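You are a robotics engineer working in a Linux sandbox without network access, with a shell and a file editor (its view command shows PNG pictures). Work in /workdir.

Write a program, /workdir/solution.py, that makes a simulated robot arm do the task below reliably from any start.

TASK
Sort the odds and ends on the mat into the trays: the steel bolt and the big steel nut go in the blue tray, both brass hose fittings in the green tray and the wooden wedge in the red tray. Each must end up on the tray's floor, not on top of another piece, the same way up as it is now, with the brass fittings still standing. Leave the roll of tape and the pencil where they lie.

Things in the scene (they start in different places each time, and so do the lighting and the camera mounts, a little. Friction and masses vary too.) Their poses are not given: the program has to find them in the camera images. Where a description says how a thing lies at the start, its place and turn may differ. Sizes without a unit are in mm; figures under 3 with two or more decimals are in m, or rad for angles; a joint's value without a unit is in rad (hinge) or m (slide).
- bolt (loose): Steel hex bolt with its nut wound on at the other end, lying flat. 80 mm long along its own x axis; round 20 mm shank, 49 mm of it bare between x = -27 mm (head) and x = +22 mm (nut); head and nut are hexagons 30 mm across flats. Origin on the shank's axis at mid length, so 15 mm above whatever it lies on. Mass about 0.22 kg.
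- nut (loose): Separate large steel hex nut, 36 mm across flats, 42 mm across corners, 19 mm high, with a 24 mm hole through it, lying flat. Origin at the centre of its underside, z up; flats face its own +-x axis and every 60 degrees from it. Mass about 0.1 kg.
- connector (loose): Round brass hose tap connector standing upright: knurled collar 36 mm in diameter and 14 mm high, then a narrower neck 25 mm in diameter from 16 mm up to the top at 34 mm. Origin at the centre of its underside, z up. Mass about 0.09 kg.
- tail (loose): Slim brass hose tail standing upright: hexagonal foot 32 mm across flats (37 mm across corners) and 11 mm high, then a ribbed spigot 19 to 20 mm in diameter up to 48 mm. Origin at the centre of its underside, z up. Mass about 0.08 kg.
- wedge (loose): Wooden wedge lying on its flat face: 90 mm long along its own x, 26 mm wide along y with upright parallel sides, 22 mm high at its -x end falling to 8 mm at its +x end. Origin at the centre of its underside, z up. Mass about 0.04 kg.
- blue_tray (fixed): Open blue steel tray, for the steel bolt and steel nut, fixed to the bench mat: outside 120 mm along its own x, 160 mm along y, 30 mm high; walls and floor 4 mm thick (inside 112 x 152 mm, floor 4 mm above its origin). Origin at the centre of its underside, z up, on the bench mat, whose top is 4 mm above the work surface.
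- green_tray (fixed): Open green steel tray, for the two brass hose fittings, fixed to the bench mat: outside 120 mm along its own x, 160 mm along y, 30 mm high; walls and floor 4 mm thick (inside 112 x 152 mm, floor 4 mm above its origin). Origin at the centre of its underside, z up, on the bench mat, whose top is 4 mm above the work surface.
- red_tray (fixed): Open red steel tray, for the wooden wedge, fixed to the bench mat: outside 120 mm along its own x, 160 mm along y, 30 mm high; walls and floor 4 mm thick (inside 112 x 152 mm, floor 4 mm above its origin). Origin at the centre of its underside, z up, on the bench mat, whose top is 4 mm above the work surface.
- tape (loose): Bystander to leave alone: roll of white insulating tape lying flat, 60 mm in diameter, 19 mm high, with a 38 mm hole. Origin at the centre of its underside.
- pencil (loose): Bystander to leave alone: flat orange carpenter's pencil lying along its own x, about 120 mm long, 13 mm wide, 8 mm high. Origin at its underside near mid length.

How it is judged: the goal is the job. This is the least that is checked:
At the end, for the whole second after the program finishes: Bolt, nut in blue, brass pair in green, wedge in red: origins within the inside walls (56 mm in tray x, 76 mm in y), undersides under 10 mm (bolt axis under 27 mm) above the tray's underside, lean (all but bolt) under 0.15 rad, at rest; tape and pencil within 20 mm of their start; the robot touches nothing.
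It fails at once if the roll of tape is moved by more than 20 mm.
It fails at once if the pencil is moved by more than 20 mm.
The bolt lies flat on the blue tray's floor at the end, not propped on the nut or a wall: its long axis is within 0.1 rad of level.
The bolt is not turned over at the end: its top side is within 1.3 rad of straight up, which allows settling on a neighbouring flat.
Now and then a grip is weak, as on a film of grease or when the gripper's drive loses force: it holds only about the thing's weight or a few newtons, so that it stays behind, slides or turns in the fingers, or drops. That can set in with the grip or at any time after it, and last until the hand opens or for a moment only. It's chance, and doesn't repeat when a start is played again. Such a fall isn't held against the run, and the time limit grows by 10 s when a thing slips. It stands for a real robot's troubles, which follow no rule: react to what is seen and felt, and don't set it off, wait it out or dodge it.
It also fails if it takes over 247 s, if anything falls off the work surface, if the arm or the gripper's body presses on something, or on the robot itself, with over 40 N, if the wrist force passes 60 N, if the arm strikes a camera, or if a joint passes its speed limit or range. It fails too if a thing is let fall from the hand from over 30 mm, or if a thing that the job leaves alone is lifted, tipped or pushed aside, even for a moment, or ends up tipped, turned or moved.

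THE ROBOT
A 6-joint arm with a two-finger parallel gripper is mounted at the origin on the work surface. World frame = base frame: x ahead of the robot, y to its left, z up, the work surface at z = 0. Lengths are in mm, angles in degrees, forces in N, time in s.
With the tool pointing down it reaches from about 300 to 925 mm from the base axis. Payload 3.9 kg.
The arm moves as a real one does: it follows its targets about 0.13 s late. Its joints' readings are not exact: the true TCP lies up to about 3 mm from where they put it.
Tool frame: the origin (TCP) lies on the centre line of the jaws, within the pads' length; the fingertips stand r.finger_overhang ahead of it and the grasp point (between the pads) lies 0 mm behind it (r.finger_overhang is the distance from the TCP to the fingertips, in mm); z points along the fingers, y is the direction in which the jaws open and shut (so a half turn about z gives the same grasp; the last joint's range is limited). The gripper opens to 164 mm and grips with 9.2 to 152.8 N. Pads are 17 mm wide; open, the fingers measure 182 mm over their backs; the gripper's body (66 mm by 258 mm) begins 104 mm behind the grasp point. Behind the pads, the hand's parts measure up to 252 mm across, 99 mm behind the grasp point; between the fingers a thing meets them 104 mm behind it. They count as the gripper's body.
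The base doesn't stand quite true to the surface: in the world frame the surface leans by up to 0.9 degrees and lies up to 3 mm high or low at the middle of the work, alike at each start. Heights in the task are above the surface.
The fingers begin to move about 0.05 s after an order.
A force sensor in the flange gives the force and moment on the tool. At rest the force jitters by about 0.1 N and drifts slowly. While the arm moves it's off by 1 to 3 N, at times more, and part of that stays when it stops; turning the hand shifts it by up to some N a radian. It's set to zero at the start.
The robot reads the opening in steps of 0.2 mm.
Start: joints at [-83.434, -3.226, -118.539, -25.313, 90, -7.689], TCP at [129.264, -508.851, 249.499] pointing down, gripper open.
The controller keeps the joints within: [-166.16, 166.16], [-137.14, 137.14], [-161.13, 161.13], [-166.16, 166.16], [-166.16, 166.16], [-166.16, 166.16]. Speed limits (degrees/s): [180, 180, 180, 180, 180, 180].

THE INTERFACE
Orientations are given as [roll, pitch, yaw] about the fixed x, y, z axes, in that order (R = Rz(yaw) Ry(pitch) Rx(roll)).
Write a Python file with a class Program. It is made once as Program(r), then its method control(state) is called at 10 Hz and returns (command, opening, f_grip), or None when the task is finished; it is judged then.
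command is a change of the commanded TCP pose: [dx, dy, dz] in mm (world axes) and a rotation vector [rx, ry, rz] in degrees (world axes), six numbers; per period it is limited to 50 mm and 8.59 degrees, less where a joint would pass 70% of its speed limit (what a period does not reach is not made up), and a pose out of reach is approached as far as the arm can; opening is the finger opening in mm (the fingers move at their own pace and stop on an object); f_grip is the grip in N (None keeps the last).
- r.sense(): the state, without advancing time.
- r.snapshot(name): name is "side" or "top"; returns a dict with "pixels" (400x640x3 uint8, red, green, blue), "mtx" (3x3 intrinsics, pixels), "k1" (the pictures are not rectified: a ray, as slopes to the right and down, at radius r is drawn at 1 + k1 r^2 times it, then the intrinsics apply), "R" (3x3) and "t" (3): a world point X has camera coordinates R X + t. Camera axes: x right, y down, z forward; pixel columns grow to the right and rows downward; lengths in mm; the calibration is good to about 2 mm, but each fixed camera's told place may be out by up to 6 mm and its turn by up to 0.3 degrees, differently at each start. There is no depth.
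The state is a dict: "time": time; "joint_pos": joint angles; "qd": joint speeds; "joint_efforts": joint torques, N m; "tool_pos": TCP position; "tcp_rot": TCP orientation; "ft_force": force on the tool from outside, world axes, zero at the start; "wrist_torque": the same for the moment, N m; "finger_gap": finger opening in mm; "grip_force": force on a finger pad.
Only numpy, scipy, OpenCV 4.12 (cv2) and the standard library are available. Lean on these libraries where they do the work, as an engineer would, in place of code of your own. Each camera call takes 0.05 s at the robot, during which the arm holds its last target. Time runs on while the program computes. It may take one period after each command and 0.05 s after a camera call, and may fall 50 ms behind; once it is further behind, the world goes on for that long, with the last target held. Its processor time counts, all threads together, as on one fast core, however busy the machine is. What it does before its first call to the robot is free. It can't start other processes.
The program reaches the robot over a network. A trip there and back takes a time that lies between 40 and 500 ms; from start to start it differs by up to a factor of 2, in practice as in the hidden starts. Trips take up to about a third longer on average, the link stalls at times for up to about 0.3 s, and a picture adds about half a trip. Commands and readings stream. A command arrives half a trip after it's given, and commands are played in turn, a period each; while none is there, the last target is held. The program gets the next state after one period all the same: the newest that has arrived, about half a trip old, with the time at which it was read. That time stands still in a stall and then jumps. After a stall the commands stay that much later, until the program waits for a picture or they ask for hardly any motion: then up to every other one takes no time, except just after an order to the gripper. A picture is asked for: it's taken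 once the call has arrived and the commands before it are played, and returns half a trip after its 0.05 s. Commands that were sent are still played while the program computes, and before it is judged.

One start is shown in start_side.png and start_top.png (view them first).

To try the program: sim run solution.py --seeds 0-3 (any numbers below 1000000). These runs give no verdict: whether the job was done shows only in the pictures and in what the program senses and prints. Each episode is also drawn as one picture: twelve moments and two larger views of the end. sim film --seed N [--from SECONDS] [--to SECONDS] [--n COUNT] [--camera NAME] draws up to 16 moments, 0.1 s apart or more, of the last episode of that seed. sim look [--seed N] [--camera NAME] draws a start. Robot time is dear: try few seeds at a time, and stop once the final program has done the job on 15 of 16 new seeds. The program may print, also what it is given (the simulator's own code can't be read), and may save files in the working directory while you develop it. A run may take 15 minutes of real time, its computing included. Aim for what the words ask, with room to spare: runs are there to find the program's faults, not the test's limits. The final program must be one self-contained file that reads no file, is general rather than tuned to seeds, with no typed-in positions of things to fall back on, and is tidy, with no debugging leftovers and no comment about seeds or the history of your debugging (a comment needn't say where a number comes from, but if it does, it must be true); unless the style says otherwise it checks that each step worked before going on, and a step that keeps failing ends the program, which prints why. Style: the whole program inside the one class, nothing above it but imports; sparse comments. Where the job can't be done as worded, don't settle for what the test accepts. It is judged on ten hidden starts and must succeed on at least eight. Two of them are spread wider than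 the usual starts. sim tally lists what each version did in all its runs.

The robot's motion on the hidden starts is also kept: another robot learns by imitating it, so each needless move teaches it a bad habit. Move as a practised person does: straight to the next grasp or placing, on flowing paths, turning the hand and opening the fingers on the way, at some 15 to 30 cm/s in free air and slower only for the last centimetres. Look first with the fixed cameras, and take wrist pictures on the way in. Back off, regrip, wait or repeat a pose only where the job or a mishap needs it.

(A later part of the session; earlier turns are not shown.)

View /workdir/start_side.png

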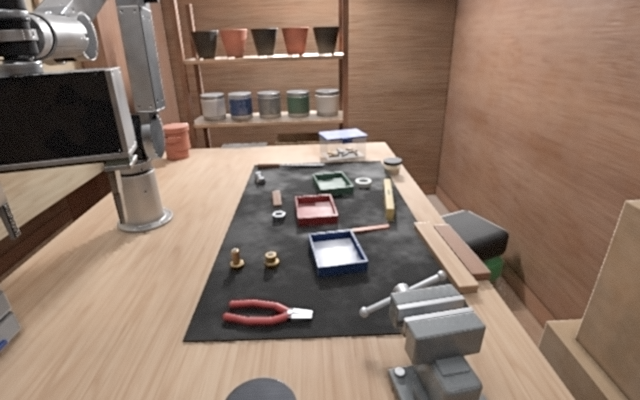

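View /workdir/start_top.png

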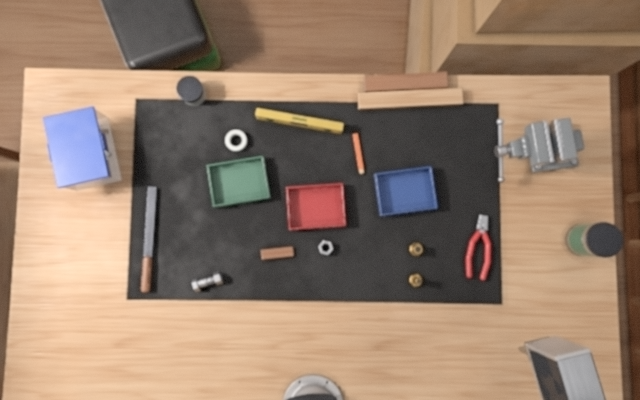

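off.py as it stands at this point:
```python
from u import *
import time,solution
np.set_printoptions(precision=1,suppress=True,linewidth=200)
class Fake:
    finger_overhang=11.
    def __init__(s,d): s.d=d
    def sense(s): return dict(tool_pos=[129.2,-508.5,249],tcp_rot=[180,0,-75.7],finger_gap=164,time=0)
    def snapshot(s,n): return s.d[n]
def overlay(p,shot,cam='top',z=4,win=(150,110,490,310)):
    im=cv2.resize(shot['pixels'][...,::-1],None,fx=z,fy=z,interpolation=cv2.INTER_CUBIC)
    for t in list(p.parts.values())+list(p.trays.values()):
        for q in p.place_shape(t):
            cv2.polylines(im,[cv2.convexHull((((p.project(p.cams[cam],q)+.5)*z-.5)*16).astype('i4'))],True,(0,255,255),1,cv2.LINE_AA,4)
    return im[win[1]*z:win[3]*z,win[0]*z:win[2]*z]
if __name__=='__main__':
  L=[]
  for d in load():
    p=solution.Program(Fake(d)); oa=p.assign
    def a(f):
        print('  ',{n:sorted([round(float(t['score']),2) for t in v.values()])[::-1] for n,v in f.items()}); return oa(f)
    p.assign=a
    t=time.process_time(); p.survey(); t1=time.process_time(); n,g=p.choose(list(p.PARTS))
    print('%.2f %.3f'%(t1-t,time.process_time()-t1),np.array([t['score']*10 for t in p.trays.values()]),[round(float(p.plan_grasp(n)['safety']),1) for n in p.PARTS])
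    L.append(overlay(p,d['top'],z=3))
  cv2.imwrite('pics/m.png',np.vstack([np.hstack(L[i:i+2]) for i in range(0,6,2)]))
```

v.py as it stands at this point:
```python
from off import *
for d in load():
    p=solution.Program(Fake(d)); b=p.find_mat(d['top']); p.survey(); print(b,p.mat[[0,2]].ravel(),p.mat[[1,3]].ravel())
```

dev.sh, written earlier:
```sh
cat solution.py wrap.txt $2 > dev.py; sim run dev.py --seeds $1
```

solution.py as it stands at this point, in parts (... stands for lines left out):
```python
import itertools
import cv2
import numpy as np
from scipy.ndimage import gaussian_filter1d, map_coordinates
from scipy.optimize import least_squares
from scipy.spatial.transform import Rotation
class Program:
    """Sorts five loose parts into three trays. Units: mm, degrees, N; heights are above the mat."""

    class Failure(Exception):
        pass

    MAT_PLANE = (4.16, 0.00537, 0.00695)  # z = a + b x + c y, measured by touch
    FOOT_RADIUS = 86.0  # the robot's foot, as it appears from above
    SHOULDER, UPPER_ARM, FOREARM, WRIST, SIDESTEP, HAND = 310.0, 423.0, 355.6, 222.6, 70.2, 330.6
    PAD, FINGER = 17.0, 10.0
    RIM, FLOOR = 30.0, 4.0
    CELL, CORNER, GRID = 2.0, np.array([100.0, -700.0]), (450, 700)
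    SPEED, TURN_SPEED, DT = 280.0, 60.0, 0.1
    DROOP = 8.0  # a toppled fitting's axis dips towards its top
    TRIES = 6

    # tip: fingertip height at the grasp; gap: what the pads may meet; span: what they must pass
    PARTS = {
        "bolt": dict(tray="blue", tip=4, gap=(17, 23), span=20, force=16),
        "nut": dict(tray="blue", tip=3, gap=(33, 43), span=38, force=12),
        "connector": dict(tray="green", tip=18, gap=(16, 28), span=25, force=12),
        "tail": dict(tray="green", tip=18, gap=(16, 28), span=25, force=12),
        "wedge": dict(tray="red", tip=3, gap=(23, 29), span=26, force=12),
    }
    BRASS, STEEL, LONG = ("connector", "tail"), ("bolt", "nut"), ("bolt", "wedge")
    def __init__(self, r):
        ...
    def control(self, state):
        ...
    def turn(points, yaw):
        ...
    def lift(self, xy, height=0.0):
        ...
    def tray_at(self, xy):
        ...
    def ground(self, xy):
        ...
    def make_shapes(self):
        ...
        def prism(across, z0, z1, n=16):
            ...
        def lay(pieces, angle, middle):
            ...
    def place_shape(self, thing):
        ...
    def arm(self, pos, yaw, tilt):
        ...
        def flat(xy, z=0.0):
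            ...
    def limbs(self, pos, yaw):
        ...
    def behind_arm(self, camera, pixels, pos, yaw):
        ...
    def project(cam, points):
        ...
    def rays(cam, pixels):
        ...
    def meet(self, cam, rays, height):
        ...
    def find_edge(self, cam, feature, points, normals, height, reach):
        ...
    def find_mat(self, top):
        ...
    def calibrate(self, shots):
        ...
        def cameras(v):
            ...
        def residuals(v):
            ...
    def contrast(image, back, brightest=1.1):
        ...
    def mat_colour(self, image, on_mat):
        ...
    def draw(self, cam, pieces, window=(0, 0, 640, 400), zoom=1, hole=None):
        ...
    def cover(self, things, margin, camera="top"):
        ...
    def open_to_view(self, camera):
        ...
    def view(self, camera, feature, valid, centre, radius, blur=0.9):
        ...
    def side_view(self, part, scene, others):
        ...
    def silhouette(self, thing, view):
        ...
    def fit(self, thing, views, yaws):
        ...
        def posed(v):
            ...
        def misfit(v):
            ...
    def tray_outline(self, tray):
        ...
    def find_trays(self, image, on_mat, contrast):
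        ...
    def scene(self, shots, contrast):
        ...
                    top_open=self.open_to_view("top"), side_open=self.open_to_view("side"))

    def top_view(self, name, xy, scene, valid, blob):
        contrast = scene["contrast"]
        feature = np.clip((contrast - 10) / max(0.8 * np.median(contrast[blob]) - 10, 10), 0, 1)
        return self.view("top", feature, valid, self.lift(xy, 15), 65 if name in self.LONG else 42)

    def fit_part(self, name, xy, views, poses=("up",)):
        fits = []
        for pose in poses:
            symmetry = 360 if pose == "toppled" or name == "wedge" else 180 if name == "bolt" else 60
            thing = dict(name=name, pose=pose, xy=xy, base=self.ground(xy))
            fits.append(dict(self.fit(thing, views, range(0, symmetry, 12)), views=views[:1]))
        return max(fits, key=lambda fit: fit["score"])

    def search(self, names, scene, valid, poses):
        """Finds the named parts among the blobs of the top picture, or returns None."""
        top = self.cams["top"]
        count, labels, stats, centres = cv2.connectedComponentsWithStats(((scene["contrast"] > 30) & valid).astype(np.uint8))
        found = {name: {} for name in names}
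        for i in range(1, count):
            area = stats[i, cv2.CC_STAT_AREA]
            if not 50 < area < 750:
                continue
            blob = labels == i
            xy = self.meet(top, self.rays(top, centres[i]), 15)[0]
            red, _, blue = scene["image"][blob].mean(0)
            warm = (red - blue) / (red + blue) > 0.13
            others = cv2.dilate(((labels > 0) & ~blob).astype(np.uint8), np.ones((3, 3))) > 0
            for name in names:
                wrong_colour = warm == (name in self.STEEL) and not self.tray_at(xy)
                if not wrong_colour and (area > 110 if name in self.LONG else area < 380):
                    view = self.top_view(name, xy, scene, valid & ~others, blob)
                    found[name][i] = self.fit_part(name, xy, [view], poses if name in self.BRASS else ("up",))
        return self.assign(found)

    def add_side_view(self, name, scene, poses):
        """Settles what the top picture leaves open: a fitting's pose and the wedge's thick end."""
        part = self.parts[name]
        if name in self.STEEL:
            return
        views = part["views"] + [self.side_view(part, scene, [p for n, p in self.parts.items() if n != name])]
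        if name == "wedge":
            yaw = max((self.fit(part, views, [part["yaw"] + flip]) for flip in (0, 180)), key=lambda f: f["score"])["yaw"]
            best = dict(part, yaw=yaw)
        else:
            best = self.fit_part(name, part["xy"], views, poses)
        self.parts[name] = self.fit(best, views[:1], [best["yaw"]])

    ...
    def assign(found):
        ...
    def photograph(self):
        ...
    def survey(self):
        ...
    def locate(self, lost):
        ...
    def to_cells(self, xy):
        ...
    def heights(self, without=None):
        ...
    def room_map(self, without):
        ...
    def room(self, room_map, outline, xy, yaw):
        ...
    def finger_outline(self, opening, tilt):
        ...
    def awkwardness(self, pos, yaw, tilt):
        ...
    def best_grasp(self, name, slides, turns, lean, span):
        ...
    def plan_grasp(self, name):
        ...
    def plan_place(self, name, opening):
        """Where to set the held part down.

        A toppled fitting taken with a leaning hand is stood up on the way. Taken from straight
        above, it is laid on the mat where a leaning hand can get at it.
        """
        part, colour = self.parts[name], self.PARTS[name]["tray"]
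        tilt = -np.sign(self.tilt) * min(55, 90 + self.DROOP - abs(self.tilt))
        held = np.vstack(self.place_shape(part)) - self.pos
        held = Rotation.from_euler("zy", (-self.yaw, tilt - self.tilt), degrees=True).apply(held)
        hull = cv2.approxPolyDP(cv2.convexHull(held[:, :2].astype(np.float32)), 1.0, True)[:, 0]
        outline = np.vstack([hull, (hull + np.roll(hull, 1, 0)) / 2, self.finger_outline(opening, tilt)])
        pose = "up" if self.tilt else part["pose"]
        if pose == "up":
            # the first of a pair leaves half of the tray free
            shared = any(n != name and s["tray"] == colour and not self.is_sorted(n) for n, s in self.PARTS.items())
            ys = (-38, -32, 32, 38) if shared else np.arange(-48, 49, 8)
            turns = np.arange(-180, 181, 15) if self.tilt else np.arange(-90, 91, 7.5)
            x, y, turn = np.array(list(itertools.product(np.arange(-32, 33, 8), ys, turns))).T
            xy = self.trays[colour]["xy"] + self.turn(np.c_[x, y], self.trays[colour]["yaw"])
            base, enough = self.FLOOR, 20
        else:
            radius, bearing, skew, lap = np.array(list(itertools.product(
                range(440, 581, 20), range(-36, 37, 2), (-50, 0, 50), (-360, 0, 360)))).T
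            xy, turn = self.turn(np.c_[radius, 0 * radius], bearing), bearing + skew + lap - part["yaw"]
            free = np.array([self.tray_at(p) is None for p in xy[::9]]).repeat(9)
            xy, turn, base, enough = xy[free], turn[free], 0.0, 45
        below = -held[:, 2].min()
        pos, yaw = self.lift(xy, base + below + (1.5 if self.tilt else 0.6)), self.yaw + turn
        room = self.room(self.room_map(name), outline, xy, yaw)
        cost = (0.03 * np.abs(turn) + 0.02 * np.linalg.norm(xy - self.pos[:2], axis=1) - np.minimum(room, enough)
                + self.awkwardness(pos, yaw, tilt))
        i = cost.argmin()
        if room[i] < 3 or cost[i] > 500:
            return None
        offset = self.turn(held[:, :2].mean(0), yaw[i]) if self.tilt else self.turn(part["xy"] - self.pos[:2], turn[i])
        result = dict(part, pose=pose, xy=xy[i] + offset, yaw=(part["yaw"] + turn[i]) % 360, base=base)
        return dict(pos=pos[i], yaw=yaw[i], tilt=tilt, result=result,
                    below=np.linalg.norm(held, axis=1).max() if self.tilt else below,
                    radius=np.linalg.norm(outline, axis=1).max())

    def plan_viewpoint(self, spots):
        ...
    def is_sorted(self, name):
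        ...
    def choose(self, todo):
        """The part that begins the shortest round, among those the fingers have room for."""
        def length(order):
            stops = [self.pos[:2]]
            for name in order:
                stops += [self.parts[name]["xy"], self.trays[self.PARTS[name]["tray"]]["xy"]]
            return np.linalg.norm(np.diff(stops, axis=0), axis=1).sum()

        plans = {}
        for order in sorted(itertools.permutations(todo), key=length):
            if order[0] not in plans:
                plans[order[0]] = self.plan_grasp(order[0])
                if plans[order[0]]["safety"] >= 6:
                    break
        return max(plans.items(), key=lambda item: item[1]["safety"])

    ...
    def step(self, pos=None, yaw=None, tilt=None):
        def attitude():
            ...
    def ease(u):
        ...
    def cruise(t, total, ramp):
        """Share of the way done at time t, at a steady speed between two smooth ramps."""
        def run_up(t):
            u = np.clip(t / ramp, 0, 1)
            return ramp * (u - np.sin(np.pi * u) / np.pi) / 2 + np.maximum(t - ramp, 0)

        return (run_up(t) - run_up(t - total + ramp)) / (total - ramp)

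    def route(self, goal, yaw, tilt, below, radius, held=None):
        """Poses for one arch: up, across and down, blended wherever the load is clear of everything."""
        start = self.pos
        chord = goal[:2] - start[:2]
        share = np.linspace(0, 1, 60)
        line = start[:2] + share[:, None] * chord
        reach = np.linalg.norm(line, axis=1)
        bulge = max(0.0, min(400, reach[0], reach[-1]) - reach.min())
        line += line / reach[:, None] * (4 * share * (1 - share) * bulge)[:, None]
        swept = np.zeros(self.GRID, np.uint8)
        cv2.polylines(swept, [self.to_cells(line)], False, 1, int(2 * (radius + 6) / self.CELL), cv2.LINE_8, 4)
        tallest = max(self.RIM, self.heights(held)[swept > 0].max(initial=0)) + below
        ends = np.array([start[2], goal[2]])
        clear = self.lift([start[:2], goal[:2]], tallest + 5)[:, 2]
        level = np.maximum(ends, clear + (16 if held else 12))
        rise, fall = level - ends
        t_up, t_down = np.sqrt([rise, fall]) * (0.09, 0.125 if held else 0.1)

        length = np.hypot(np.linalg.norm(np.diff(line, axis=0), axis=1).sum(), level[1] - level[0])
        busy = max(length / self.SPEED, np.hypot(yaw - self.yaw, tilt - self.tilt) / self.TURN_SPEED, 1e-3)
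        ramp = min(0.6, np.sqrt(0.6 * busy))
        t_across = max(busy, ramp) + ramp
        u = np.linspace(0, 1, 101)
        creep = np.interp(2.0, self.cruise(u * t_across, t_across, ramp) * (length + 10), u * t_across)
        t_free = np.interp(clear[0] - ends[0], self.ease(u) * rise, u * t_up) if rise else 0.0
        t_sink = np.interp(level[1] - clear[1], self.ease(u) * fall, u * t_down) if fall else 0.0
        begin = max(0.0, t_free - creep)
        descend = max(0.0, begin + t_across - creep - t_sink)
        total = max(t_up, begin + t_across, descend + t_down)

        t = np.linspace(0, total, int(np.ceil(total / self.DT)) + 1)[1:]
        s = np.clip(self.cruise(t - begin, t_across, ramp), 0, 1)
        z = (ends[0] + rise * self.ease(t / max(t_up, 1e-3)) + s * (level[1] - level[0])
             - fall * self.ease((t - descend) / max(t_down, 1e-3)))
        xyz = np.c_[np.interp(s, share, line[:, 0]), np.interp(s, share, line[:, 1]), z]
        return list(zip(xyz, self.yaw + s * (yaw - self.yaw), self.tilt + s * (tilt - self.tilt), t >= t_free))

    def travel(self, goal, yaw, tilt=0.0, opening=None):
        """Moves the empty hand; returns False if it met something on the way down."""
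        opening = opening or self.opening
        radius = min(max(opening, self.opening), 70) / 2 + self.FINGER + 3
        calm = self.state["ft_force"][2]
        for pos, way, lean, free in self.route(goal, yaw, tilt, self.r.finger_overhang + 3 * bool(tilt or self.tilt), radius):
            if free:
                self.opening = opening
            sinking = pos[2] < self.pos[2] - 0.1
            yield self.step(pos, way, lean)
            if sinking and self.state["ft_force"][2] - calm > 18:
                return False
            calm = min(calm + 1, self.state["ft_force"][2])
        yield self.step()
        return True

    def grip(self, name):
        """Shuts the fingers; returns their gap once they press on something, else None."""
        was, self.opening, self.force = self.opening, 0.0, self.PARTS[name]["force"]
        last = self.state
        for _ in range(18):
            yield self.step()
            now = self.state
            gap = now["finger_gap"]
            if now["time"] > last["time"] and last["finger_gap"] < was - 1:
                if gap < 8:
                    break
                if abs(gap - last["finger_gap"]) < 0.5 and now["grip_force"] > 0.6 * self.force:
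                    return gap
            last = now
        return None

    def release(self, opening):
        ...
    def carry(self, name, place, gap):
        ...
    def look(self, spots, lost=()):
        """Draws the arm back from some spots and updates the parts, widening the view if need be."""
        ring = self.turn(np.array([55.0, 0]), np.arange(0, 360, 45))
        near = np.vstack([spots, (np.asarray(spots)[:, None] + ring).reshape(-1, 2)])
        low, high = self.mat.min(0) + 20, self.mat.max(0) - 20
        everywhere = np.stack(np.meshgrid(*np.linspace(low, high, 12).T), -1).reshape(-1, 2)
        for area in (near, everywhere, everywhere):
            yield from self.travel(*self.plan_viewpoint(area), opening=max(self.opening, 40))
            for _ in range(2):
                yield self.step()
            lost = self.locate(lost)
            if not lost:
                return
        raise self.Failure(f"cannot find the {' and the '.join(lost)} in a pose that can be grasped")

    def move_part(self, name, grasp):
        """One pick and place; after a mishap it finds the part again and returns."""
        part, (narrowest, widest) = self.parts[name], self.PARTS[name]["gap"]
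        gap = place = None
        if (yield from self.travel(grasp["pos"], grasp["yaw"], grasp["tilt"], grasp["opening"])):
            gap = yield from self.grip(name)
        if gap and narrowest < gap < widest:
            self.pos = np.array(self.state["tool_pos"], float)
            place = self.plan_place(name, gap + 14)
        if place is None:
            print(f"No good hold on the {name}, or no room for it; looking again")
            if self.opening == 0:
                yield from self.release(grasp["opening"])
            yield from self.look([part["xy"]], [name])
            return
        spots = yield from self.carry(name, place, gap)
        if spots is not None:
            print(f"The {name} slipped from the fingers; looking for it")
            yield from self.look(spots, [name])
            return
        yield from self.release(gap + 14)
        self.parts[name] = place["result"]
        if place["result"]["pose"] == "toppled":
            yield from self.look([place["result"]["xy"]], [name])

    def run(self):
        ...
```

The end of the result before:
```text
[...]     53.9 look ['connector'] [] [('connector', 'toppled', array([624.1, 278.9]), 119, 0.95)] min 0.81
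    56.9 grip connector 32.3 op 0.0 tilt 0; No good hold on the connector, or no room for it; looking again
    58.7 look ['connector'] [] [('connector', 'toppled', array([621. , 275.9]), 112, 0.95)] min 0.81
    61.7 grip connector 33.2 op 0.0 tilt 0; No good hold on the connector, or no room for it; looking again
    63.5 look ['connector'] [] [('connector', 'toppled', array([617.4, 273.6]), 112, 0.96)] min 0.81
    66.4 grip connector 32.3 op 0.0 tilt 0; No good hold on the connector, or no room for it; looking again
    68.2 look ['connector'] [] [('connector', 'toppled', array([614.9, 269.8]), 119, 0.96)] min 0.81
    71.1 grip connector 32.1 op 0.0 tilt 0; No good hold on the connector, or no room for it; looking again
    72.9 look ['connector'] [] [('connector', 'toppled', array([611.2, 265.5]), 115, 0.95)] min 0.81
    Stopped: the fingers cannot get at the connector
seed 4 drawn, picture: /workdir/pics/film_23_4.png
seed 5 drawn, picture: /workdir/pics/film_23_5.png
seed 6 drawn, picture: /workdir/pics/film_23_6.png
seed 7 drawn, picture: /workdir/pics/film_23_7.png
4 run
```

```bash
cd /workdir; cat > v.py <<'E'
from off import *
from scipy.spatial.transform import Rotation as Ro
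R=[]
for i in ('e8947','dcdca','6059a'):
    L,S=run(i); p=solution.Program(Fake({'top':S[0][1],'side':S[1][1]})); p.survey()
    r=[]
    for k in ([2,4,6,10] if i!='6059a' else [2,10,12,18]):
        if k>=len(S): k=len(S)-2
        a=[]
        for c,j in (('top',0),('side',1)):
            xy=p.trays['green']['xy'] if k>2 else S[k][2]['connector' if i!='dcdca' else 'tail']['xy']
            u=p.project(p.cams[c],p.lift(xy,10)).astype(int)
            a.append(cv2.resize(S[k+j][1]['pixels'][u[1]-25:u[1]+25,u[0]-30:u[0]+30,::-1],None,fx=7,fy=6,interpolation=cv2.INTER_CUBIC))
        r.append(np.vstack(a))
    R.append(np.hstack(r))
cv2.imwrite('pics/m.png',np.vstack(R))
# kinematics with tilt
Q=[];P=[];H=[]
for i in ('e8947','dcdca','6059a'):
    L,S=run(i); Q+=[l[1]['joint_pos'] for l in L]; P+=[l[1]['tool_pos'] for l in L]; H+=[-Ro.from_euler('xyz',l[1]['tcp_rot'],degrees=True).as_matrix()[:,2] for l in L]
Q=np.radians(Q);P=np.array(P);H=np.array(H)
z=423*np.cos(Q[:,1])+355.6*np.cos(Q[:,1]-Q[:,2])+222.6*np.cos(Q[:,1]-Q[:,2]+Q[:,3])
A=np.c_[np.ones(len(z)),-H[:,2]];k=np.linalg.lstsq(A,P[:,2]-z,rcond=None)[0];print(k,(A@k+z-P[:,2]).std(),np.degrees(Q.min(0)),np.degrees(Q.max(0)))
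L,S=run('2a6c5')
for l in L[-14:]: print(l[2],round(l[3]),round(l[4]),l[1]['joint_pos'],l[1]['tool_pos'])
E
python3 v.py; sim film --seed 4 --from 9 --to 10.3 --n 4
```

View /workdir/pics/m.png

View /workdir/pics/film_23_4.png

```text
[273.5 294.2] 0.011686716804163725 [ -83.4   -9.6 -156.3 -158.4   38.  -120.1] [ 54.5  58.8 -75.7   3.6 136.4 137.5]
[ 490.7 -175.5   69. ] -93 -40 [  -6.7   38.8 -139.6  -91.1   50.1   85.7] [ 491.2 -177.1   33.3]
[ 489.8 -172.    79.9] -91 -40 [  -6.7   38.8 -139.6  -91.1   50.1   85.7] [ 491.2 -177.1   33.2]
[ 488.1 -165.4   84.4] -88 -40 [  -6.7   38.8 -139.6  -91.1   50.1   85.7] [ 491.2 -177.1   33.3]
[ 485.6 -155.8   84.7] -84 -40 [  -6.7   38.2 -139.6  -90.5   50.1   85.7] [ 491.3 -177.1   36. ]
[ 482.5 -144.1   84.7] -78 -40 [  -6.7   36.5 -139.6  -88.9   50.1   85.7] [ 491.7 -177.2   43.9]
[ 479.2 -131.6   84.8] -72 -39 [  -6.7   34.3 -139.7  -87.    50.1   85.6] [ 491.8 -176.9   55.1]
[ 475.9 -119.1   84.9] -66 -39 [  -6.6   32.  -140.1  -85.5   50.1   85. ] [ 491.8 -175.9   67.6]
[ 472.6 -106.6   85. ] -60 -39 [  -6.2   30.4 -141.2  -86.3   50.2   82.9] [ 490.6 -171.8   79.4]
[469.4 -94.1  85. ] -54 -39 [  -5.6   30.7 -143.   -90.6   50.6   79.6] [ 489.1 -165.1   84.4]
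[466.1 -81.6  85.1] -48 -39 [  -4.9   32.7 -145.5  -98.    51.3   74.9] [ 486.9 -155.7   85.5]
[462.8 -69.1  85.2] -42 -39 [  -4.1   36.  -148.2 -107.3   52.4   69.2] [ 483.9 -144.3   85.3]
[459.5 -56.6  85.2] -36 -38 [  -3.4   40.  -150.7 -117.5   53.8   63.1] [ 480.6 -132.1   85.1]
[456.2 -44.1  85.3] -30 -38 [  -2.9   44.6 -153.  -127.9   55.7   56.9] [ 477.2 -119.7   85. ]
[452.9 -31.6  85.4] -24 -38 [  -2.6   49.5 -155.  -138.    57.9   50.8] [ 473.9 -107.2   85. ]
picture: /workdir/pics/part_1_4.png
```

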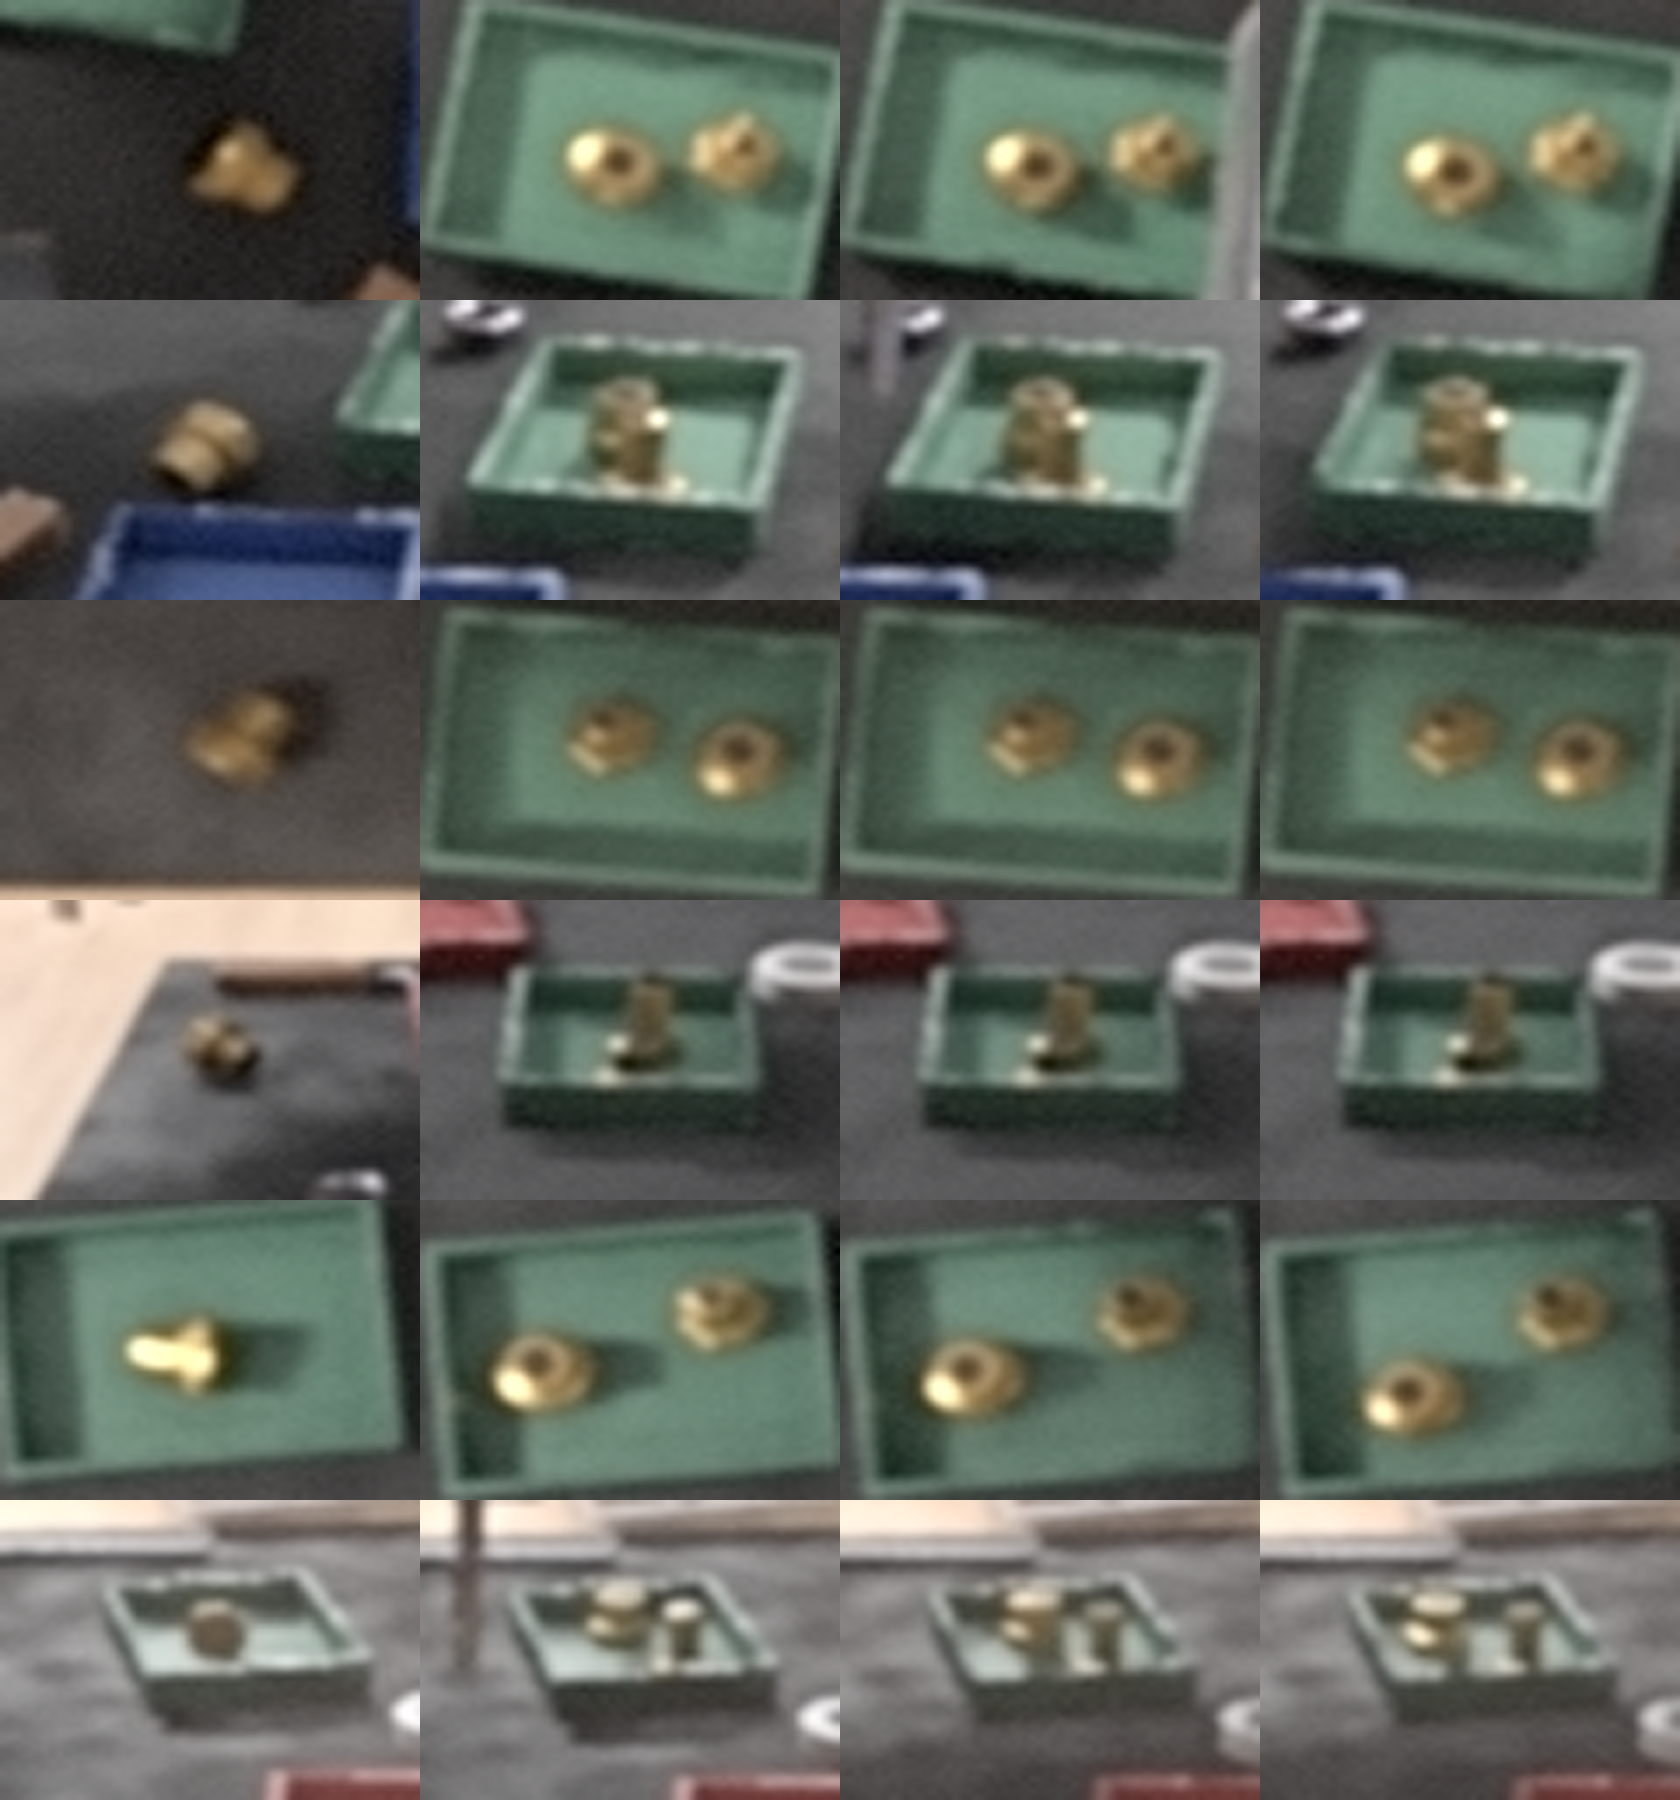

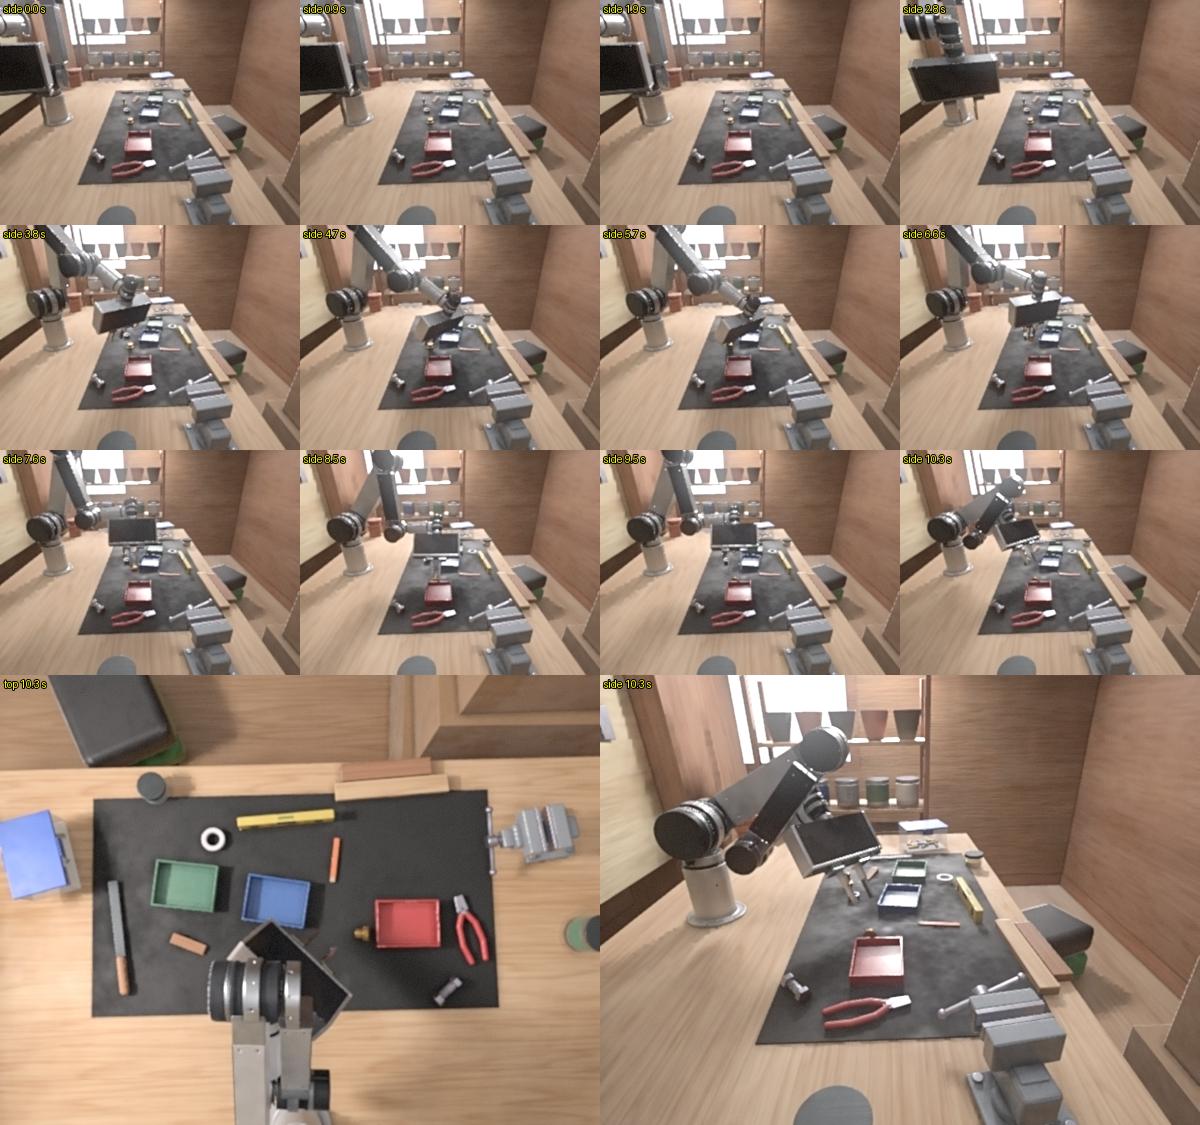

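```bash
cd /workdir; python3 - <<'E'
s=open('solution.py').read()
def sub(a,b):
    global s
    assert s.count(a)==1,a
    s=s.replace(a,b)
sub("310.0, 423.0, 355.6, 222.6, 70.2, 330.6","273.5, 423.0, 355.6, 222.6, 70.2, 294.2")
sub('''    def add_side_view(''','''    def bore(self, part, image):
        """How much darker than its rim, all the way round, the top of a standing fitting is."""
        spots = np.stack(np.meshgrid(np.linspace(-1.5, 1.5, 7), np.linspace(-1.5, 1.5, 7)), -1).reshape(-1, 2)
        tops = self.project(self.cams["top"], self.lift(np.tile(part["xy"], (2, 1)), part["base"] + np.array([32, 45])))
        spots = (tops[:, None] + spots).reshape(-1, 2)
        spokes = self.turn(np.array([[0.0, 0], [2, 0], [3, 0], [4, 0]]), np.arange(0, 360, 30)[:, None])
        px = spots[:, None, None] + spokes
        red = map_coordinates(image[..., 0], [px[..., 1], px[..., 0]], order=1)
        return (1 - red[:, 0, 0] / red.max(2).min(1)).max()

    def add_side_view(''')
open('solution.py','w').write(s)
E
cat > b.py <<'E'
from off import *
import copy
def measure(p,scene,tag):
    for n in p.BRASS:
        part=p.parts[n]; sv=p.side_view(part,scene,[q for m,q in p.parts.items() if m!=n]); o=[]
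        for vs in (part['views'],part['views']+[sv]):
            for m in p.BRASS:
                for pose in ('up','toppled'): o.append(p.fit_part(m,part['xy'],vs,(pose,)))
        up=o[0]; u=p.project(p.cams['top'],p.lift(up['xy'],20)).astype(int)
        b=p.bore(up,scene['image'])
        im=cv2.resize(scene['image'][u[1]-12:u[1]+12,u[0]-12:u[0]+12,::-1].astype('u1'),None,fx=5,fy=5,interpolation=cv2.INTER_CUBIC)
        im=np.vstack([im,np.zeros((50,120,3),'u1')]); sc=[f['score'] for f in o]
        for j,t in enumerate(['%s b%.2f'%(n[0],b),'%.0f %.0f %.0f %.0f'%tuple(100*np.array(sc[:4])),'%.0f %.0f %.0f %.0f'%tuple(100*np.array(sc[4:]))]): cv2.putText(im,t,(2,134+15*j),0,.45,(255,255,255))
        I.append(im)
I=[]
def hook(p):
    o=p.scene
    def sc(*a): p.last=o(*a); return p.last
    p.scene=sc
for d in load():
    p=solution.Program(Fake(d)); hook(p); p.survey(); measure(p,p.last,'')
for fn in sorted(glob.glob('data/r_*.pkl')):
    L,S=run(fn[7:-4])
    if len(S)<4: continue
    f=Fake({'top':S[0][1],'side':S[1][1]}); p=solution.Program(f); hook(p); p.survey()
    for k in range(2,len(S)-1,2):
        f.d={'top':S[k][1],'side':S[k+1][1]}; p.parts=copy.deepcopy(S[k][2]); st=S[k][3]; p.pos=st['tool_pos']; p.yaw=st['tcp_rot'][2]
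        if not p.locate(list(p.BRASS)): measure(p,p.last,'')
I+=[0*I[0]]*(-len(I)%14)
cv2.imwrite('pics/m.png',np.vstack([np.hstack(I[i:i+14]) for i in range(0,len(I),14)]))
E
python3 b.py
```

View /workdir/pics/m.png

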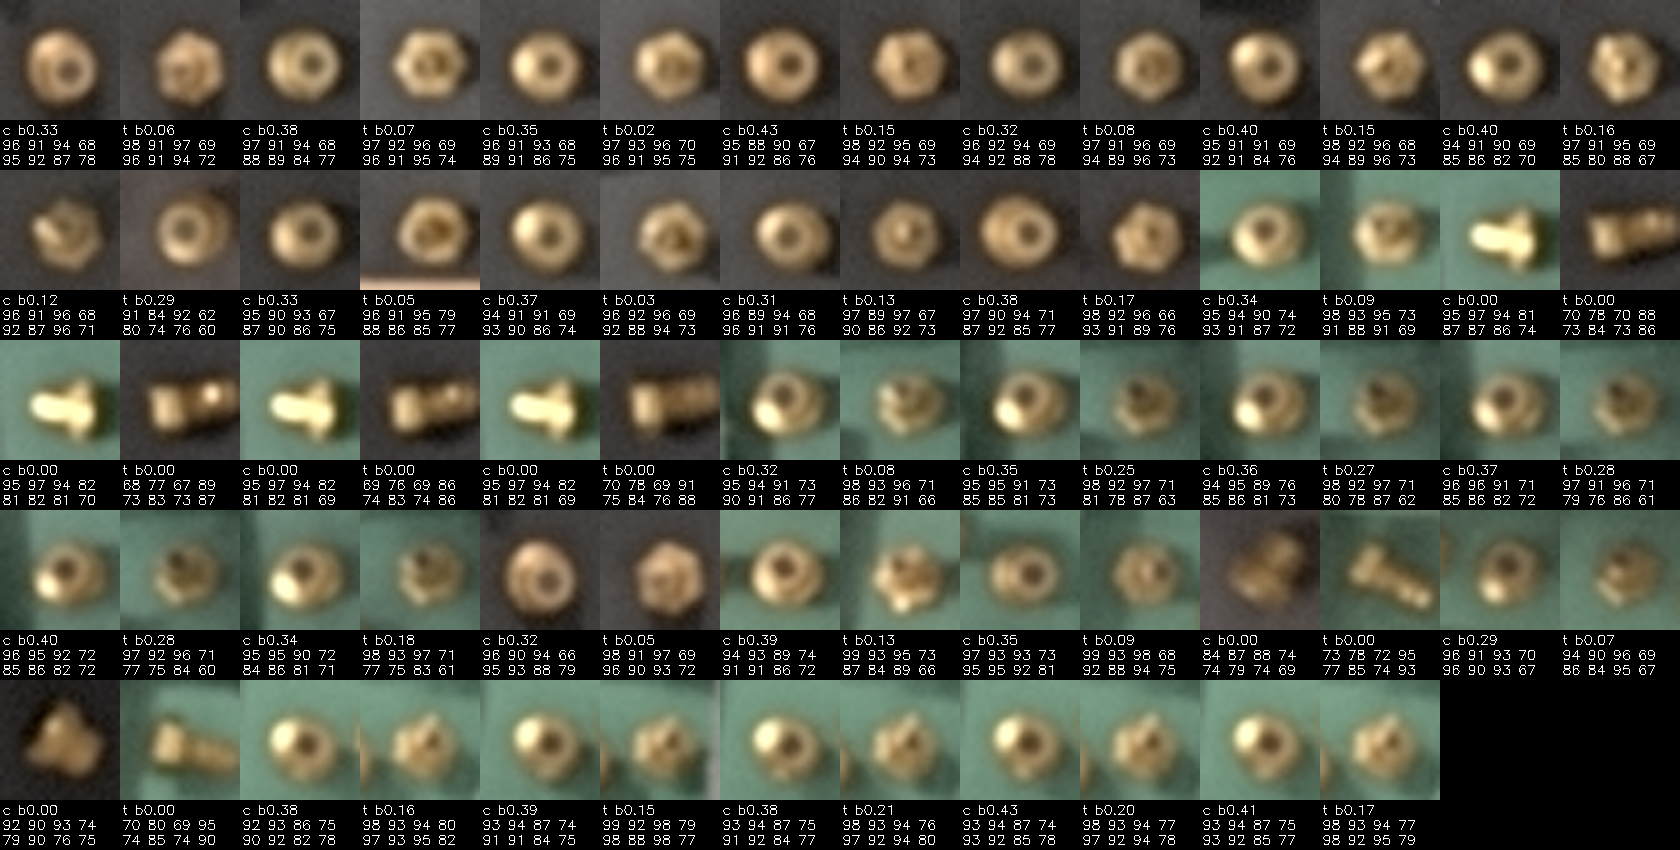

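```bash
cd /workdir; python3 - <<'E'
s=open('solution.py').read()
def sub(a,b):
    global s
    assert s.count(a)==1,a
    s=s.replace(a,b)
def between(a,b,new):
    global s
    i=s.index(a); j=s.index(b,i) if b else len(s); s=s[:i]+new+s[j:]
between("    def fit_part","    def search",'''    def fit_part(self, name, xy, scene, views, poses):
        fits = []
        for pose in poses if name in self.BRASS else ("up",):
            symmetry = 360 if pose == "toppled" or name == "wedge" else 180 if name == "bolt" else 60
            thing = dict(name=name, pose=pose, xy=xy, base=self.ground(xy))
            fits.append(dict(self.fit(thing, views, range(0, symmetry, 12)), views=views[:1]))
        if name in self.BRASS:
            # a standing connector shows a clear bore, a standing tail a faint one, a toppled fitting none
            bore = self.bore(fits[0], scene["image"])
            fits[0]["score"] -= 0.3 * max(0.3 - bore, 0) if name == "connector" else 0.03 * (bore < 0.01)
            for fit in fits[1:]:
                fit["score"] -= bore
        return max(fits, key=lambda fit: fit["score"])

''')
sub('self.fit_part(name, xy, [view], poses if name in self.BRASS else ("up",))','self.fit_part(name, xy, scene, [view], poses)')
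sub('self.fit_part(name, part["xy"], views, poses)','self.fit_part(name, part["xy"], scene, views, poses)')
sub('''        self.parts[name] = self.fit(best, views[:1], [best["yaw"]])''','''        self.parts[name] = best if best["pose"] == "toppled" else self.fit(best, views[:1], [best["yaw"]])''')
sub("of a standing fitting is","of an upright fitting is")
sub('''            ys = (-38, -32, 32, 38) if shared else np.arange(-48, 49, 8)
''','')
sub("itertools.product(np.arange(-32, 33, 8), ys, turns)","itertools.product(range(-32, 33, 8), range(-54, 55, 9), turns)")
sub('''            # the first of a pair leaves half of the tray free
''','')
sub("            base, enough = self.FLOOR, 20\n","""            # the first of a pair leaves half of the tray free
            base, enough, greed = self.FLOOR, 20, shared * (36 - np.abs(y)).clip(0)
""")
sub("xy, turn, base, enough = xy[free], turn[free], 0.0, 45","xy, turn, base, enough, greed = xy[free], turn[free], 0.0, 45, 0")
sub("                + self.awkwardness(pos, yaw, tilt))","                + greed + 100 * (room < 5) + self.awkwardness(pos, yaw, tilt))")
sub('''        plans = {}
        for order in sorted(itertools.permutations(todo), key=length):''','''        def rank(order):
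            return self.tray_at(self.parts[order[0]]["xy"]) is None, length(order)

        plans = {}
        for order in sorted(itertools.permutations(todo), key=rank):''')
sub('''"""The part that begins the shortest round, among those the fingers have room for."""''','''"""The next part: one fallen into a tray, else the first of the shortest round that has room."""''')
between("    def route(","    def travel",'''    def timing(self, busy):
        """Total and ramp time of a move that would take `busy` seconds at full speed."""
        ramp = min(0.6, np.sqrt(0.6 * max(busy, 1e-3)))
        return max(busy, ramp) + ramp, ramp

    def route(self, goal, yaw, tilt, below, radius, held=None):
        """Poses for one arch: up, across and down, blended wherever the load is clear of everything."""
        start = self.pos
        share = np.linspace(0, 1, 60)
        line = start[:2] + share[:, None] * (goal[:2] - start[:2])
        reach = np.linalg.norm(line, axis=1)
        bulge = max(0.0, min(400, reach[0], reach[-1]) - reach.min())  # the elbow folds no tighter
        line += line / reach[:, None] * (4 * share * (1 - share) * bulge)[:, None]
        swept = np.zeros(self.GRID, np.uint8)
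        cv2.polylines(swept, [self.to_cells(line)], False, 1, int(2 * (radius + 6) / self.CELL), cv2.LINE_8, 4)
        tallest = max(self.RIM, self.heights(held)[swept > 0].max(initial=0))
        ends = np.array([start[2], goal[2]])
        clear = self.lift([start[:2], goal[:2]], tallest + below + 5)[:, 2]
        level = np.maximum(ends, clear + 12)
        rise, fall = level - ends
        t_up, t_down = np.sqrt([rise + 1e-3, fall + 1e-3]) * (0.1, 0.13 if held else 0.1)

        length = np.hypot(np.linalg.norm(np.diff(line, axis=0), axis=1).sum(), level[1] - level[0])
        across = self.timing(max(length / self.SPEED, abs(yaw - self.yaw) / self.TURN_SPEED))
        # a leaning hand is straightened before it swings across, and leans again on arrival
        straighten, lean = (self.timing(abs(angle) / self.LEAN_SPEED) for angle in (self.tilt, tilt))
        u = np.linspace(0, 1, 101)
        creep = np.interp(2.0, self.cruise(u * across[0], *across) * (length + 10), u * across[0])
        t_free = np.interp(clear[0] - ends[0], self.ease(u) * rise, u * t_up) if rise else 0.0
        t_sink = np.interp(level[1] - clear[1], self.ease(u) * fall, u * t_down) if fall else 0.0
        first = max(0.0, t_free - creep)
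        second = first + (straighten[0] - straighten[1]) * bool(self.tilt)
        third = second + across[0] - across[1]
        arrival = max(second + across[0], third + lean[0])
        descend = max(0.0, arrival - creep - t_sink)
        total = max(t_up, arrival, descend + t_down)

        t = np.linspace(0, total, int(np.ceil(total / self.DT)) + 1)[1:]
        s = self.cruise(t - second, *across)
        z = ends[0] + rise * self.ease(t / t_up) + s * (level[1] - level[0]) - fall * self.ease((t - descend) / t_down)
        xyz = np.c_[np.interp(s, share, line[:, 0]), np.interp(s, share, line[:, 1]), z]
        tilts = self.tilt * (1 - self.cruise(t - first, *straighten)) + tilt * self.cruise(t - third, *lean)
        tilts[-1] = tilt
        return list(zip(xyz, self.yaw + s * (yaw - self.yaw), tilts, t >= t_free))

''')
sub("SPEED, TURN_SPEED, DT = 280.0, 60.0, 0.1","SPEED, TURN_SPEED, LEAN_SPEED, DT = 280.0, 60.0, 45.0, 0.1")
sub('''            for _ in range(2):
                yield self.step()
            lost''','''            yield self.step()
            lost''')
sub('''        if gap and narrowest < gap < widest:
''','''        if gap and narrowest < gap < widest:
''')
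open('solution.py','w').write(s)
E
python3 t1.py | cut -c1-220; sh dev.sh 8-15
```

```text
0e70f survey 0.39
[] 0.13067455100000003 {'bolt': ('up', 0.76, False), 'nut': ('up', 0.8, np.True_), 'connector': ('up', 0.95, np.True_), 'tail': ('up', 0.94, np.True_), 'wedge': ('up', 0.97, np.True_)}
0.05275052999999996
0.008 0.011 0.020 0.021 0.007 b1c95 survey 0.39
[] 0.09332023199999995 {'bolt': ('up', 0.87, False), 'nut': ('up', 0.85, False), 'connector': ('up', 0.96, False), 'tail': ('up', 0.97, False), 'wedge': ('up', 0.99, False)}
0.052499951000000156
0.007 0.009 0.019 0.020 0.007 bb1dc survey 0.33
[] 0.12138582299999978 {'bolt': ('up', 0.91, np.True_), 'nut': ('up', 0.8, np.True_), 'connector': ('up', 0.94, np.True_), 'tail': ('up', 0.95, np.True_), 'wedge': ('up', 0.97, np.True_)}
0.03630255800000004
0.007 0.009 0.018 0.018 0.007 d9099 survey 0.35
[] 0.12314229399999999 {'bolt': ('up', 0.93, np.True_), 'nut': ('up', 0.8, np.True_), 'connector': ('up', 0.97, np.True_), 'tail': ('up', 0.96, np.True_), 'wedge': ('up', 0.97, np.True_)}
0.04252166300000004
0.007 0.009 0.018 0.018 0.007 
seed 8: ran (44.29 s, 0.78 s of it while the program computed)
  peaks (forces smoothed over 0.04 s; joint_speed as a share of its limit): {'wrist_N': 31.31, 'joint_speed': 0.41}
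  printed:
    id 1b1f5
    4.6 grip bolt 19.5 op 0.0 tilt 0; carried 3.3 
    11.1 grip nut 36.0 op 0.0 tilt 0; carried 1.1 LOST at z 65, 211 from goal
    The nut slipped from the fingers; looking for it
    13.5 look ['nut'] [] [('nut', 'up', array([486. ,  19.9]), 41, 0.8)] min 0.80
    18.9 grip wedge 25.8 op 0.0 tilt 0; carried 2.0 
    24.4 grip tail 18.7 op 0.0 tilt 0; carried 3.5 
    30.9 grip connector 24.7 op 0.0 tilt 0; carried 2.4 
    37.0 grip nut 36.0 op 0.0 tilt 0; carried 2.2 
    41.5 look () [] [] min 0.80
    All five parts are in their trays
seed 9: ran (39.83 s, 0.72 s of it while the program computed)
  peaks (forces smoothed over 0.04 s; joint_speed as a share of its limit): {'wrist_N': 7.29, 'joint_speed': 0.42}
  printed:
    id e4a10
    4.1 grip wedge 25.8 op 0.0 tilt 0; carried 2.7 
    9.7 grip bolt 19.5 op 0.0 tilt 0; carried 3.1 
    16.0 grip connector 24.7 op 0.0 tilt 0; carried 0.9 LOST at z 73, 376 from goal
    The connector slipped from the fingers; looking for it
    18.3 look ['connector'] [] [('connector', 'up', array([434.8, -49.5]), 36, 0.94)] min 0.86
    21.5 grip connector 24.7 op 0.0 tilt 0; carried 2.8 
    27.1 grip tail 18.7 op 0.0 tilt 0; carried 1.9 
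    32.2 grip nut 36.2 op 0.0 tilt 0; carried 3.4 
    37.4 look () [] [] min 0.81
    All five parts are in their trays
seed 10: stopped at 33.94 s: the force at the wrist passed 60 N (33.94 s, 0.49 s of it while the program computed)
  peaks (forces smoothed over 0.04 s; joint_speed as a share of its limit): {'wrist_N': 66.13, 'joint_speed': 0.4}
  printed:
    id 48198
    4.6 grip connector 24.7 op 0.0 tilt 0; carried 4.0 
    12.1 grip wedge 25.8 op 0.0 tilt 0; carried 2.5 
    18.1 grip bolt 19.5 op 0.0 tilt 0; carried 2.9 
    24.5 grip tail 18.7 op 0.0 tilt 0; carried 3.1 
    30.8 grip nut 36.0 op 0.0 tilt 0; 
seed 11: ran (40.47 s, 0.74 s of it while the program computed)
  peaks (forces smoothed over 0.04 s; joint_speed as a share of its limit): {'wrist_N': 7.04, 'joint_speed': 0.38}
  printed:
    id 6fc8f
    4.5 grip nut 36.2 op 0.0 tilt 0; carried 2.9 
    11.5 grip wedge 25.8 op 0.0 tilt 0; carried 2.4 
    16.9 grip connector 24.7 op 0.0 tilt 0; carried 1.0 LOST at z 80, 408 from goal
    The connector slipped from the fingers; looking for it
    19.3 look ['connector'] [] [('connector', 'up', array([454.9, 232.2]), 38, 0.96)] min 0.80
    22.5 grip connector 24.7 op 0.0 tilt 0; carried 2.9 
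    28.1 grip tail 18.7 op 0.0 tilt 0; carried 1.8 
    33.1 grip bolt 19.5 op 0.0 tilt 0; carried 2.7 
    38.0 look () [] [] min 0.79
    All five parts are in their trays
seed 12: ran (35.13 s, 0.51 s of it while the program computed)
  peaks (forces smoothed over 0.04 s; joint_speed as a share of its limit): {'wrist_N': 7.01, 'joint_speed': 0.27}
  printed:
    id d4de4
    4.1 grip nut 36.0 op 0.0 tilt 0; carried 2.2 
    9.3 grip wedge 25.8 op 0.0 tilt 0; carried 2.3 
    14.9 grip tail 18.7 op 0.0 tilt 0; carried 2.0 
    19.7 grip connector 24.7 op 0.0 tilt 0; carried 1.9 
    25.9 grip bolt 19.5 op 0.0 tilt 0; carried 4.7 
    32.6 look () [] [] min 0.81
    All five parts are in their trays
seed 13: ran (45.83 s, 0.71 s of it while the program computed)
  peaks (forces smoothed over 0.04 s; joint_speed as a share of its limit): {'wrist_N': 35.71, 'joint_speed': 0.45}
  printed:
    id 7e2ed
    4.1 grip tail 18.7 op 0.0 tilt 0; carried 3.7 
    10.8 grip bolt 19.5 op 0.0 tilt 0; carried 3.1 
    17.5 grip wedge 25.8 op 0.0 tilt 0; carried 2.4 
    22.7 grip connector 24.7 op 0.0 tilt 0; carried 3.4 
    29.2 grip nut 36.5 op 0.0 tilt 0; carried 4.0 
    35.5 look () [] [] min 0.81
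    39.4 grip bolt 19.5 op 0.0 tilt 0; carried 2.0 
    43.3 look () [] [] min 0.80
    All five parts are in their trays
seed 14: ran (67.56 s, 0.92 s of it while the program computed)
  peaks (forces smoothed over 0.04 s; joint_speed as a share of its limit): {'wrist_N': 34.3, 'joint_speed': 0.4}
  printed:
    id 2bdbc
    4.8 grip wedge 25.8 op 0.0 tilt 0; carried 1.1 LOST at z 71, 266 from goal
    The wedge slipped from the fingers; looking for it
    7.3 look ['wedge'] [] [('wedge', 'up', array([ 400.3, -279.9]), 292, 0.96)] min 0.83
    11.3 grip bolt 19.5 op 0.0 tilt 0; carried 1.1 LOST at z 71, 269 from goal
    The bolt slipped from the fingers; looking for it
    13.3 look ['bolt'] [] [('bolt', 'up', array([444.2,  20.9]), 57, 0.69)] min 0.69
    16.6 grip tail 18.7 op 0.0 tilt 0; carried 3.0 
    22.5 grip connector 24.7 op 0.0 tilt 0; carried 2.3 
    28.3 grip wedge 26.0 op 0.0 tilt 0; carried 2.4 
    33.8 grip bolt 19.5 op 0.0 tilt 0; carried 2.4 
    38.3 grip bolt 19.3 op 0.0 tilt 0; carried 1.2 
    41.6 grip bolt 19.3 op 0.0 tilt 0; carried 1.3 
    46.2 grip nut 36.0 op 0.0 tilt 0; carried 2.4 
    50.3 look () [] [] min 0.74
    54.1 grip bolt 19.3 op 0.0 tilt 0; carried 1.3 
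    57.4 look () [] [] min 0.75
    61.2 grip bolt 20.0 op 0.0 tilt 0; carried 1.4 
    64.7 look () [] [] min 0.74
    All five parts are in their trays
seed 15: ran (36.36 s, 0.56 s of it while the program computed)
  peaks (forces smoothed over 0.04 s; joint_speed as a share of its limit): {'wrist_N': 36.24, 'joint_speed': 0.38}
  printed:
    id e4f42
    4.5 grip wedge 25.8 op 0.0 tilt 0; carried 4.4 
    12.2 grip bolt 19.5 op 0.0 tilt 0; carried 2.3 
    17.8 grip nut 36.0 op 0.0 tilt 0; carried 2.2 
    23.4 grip connector 24.7 op 0.0 tilt 0; carried 2.9 
    29.3 grip tail 18.7 op 0.0 tilt 0; carried 2.0 
    33.5 look () [] [] min 0.79
    All five parts are in their trays
seed 8 drawn, picture: /workdir/pics/film_31_8.png
seed 9 drawn, picture: /workdir/pics/film_31_9.png
seed 10 drawn, picture: /workdir/pics/film_31_10.png
seed 11 drawn, picture: /workdir/pics/film_31_11.png
seed 12 drawn, picture: /workdir/pics/film_31_12.png
seed 13 drawn, picture: /workdir/pics/film_31_13.png
seed 14 drawn, picture: /workdir/pics/film_31_14.png
seed 15 drawn, picture: /workdir/pics/film_31_15.png
8 run
```

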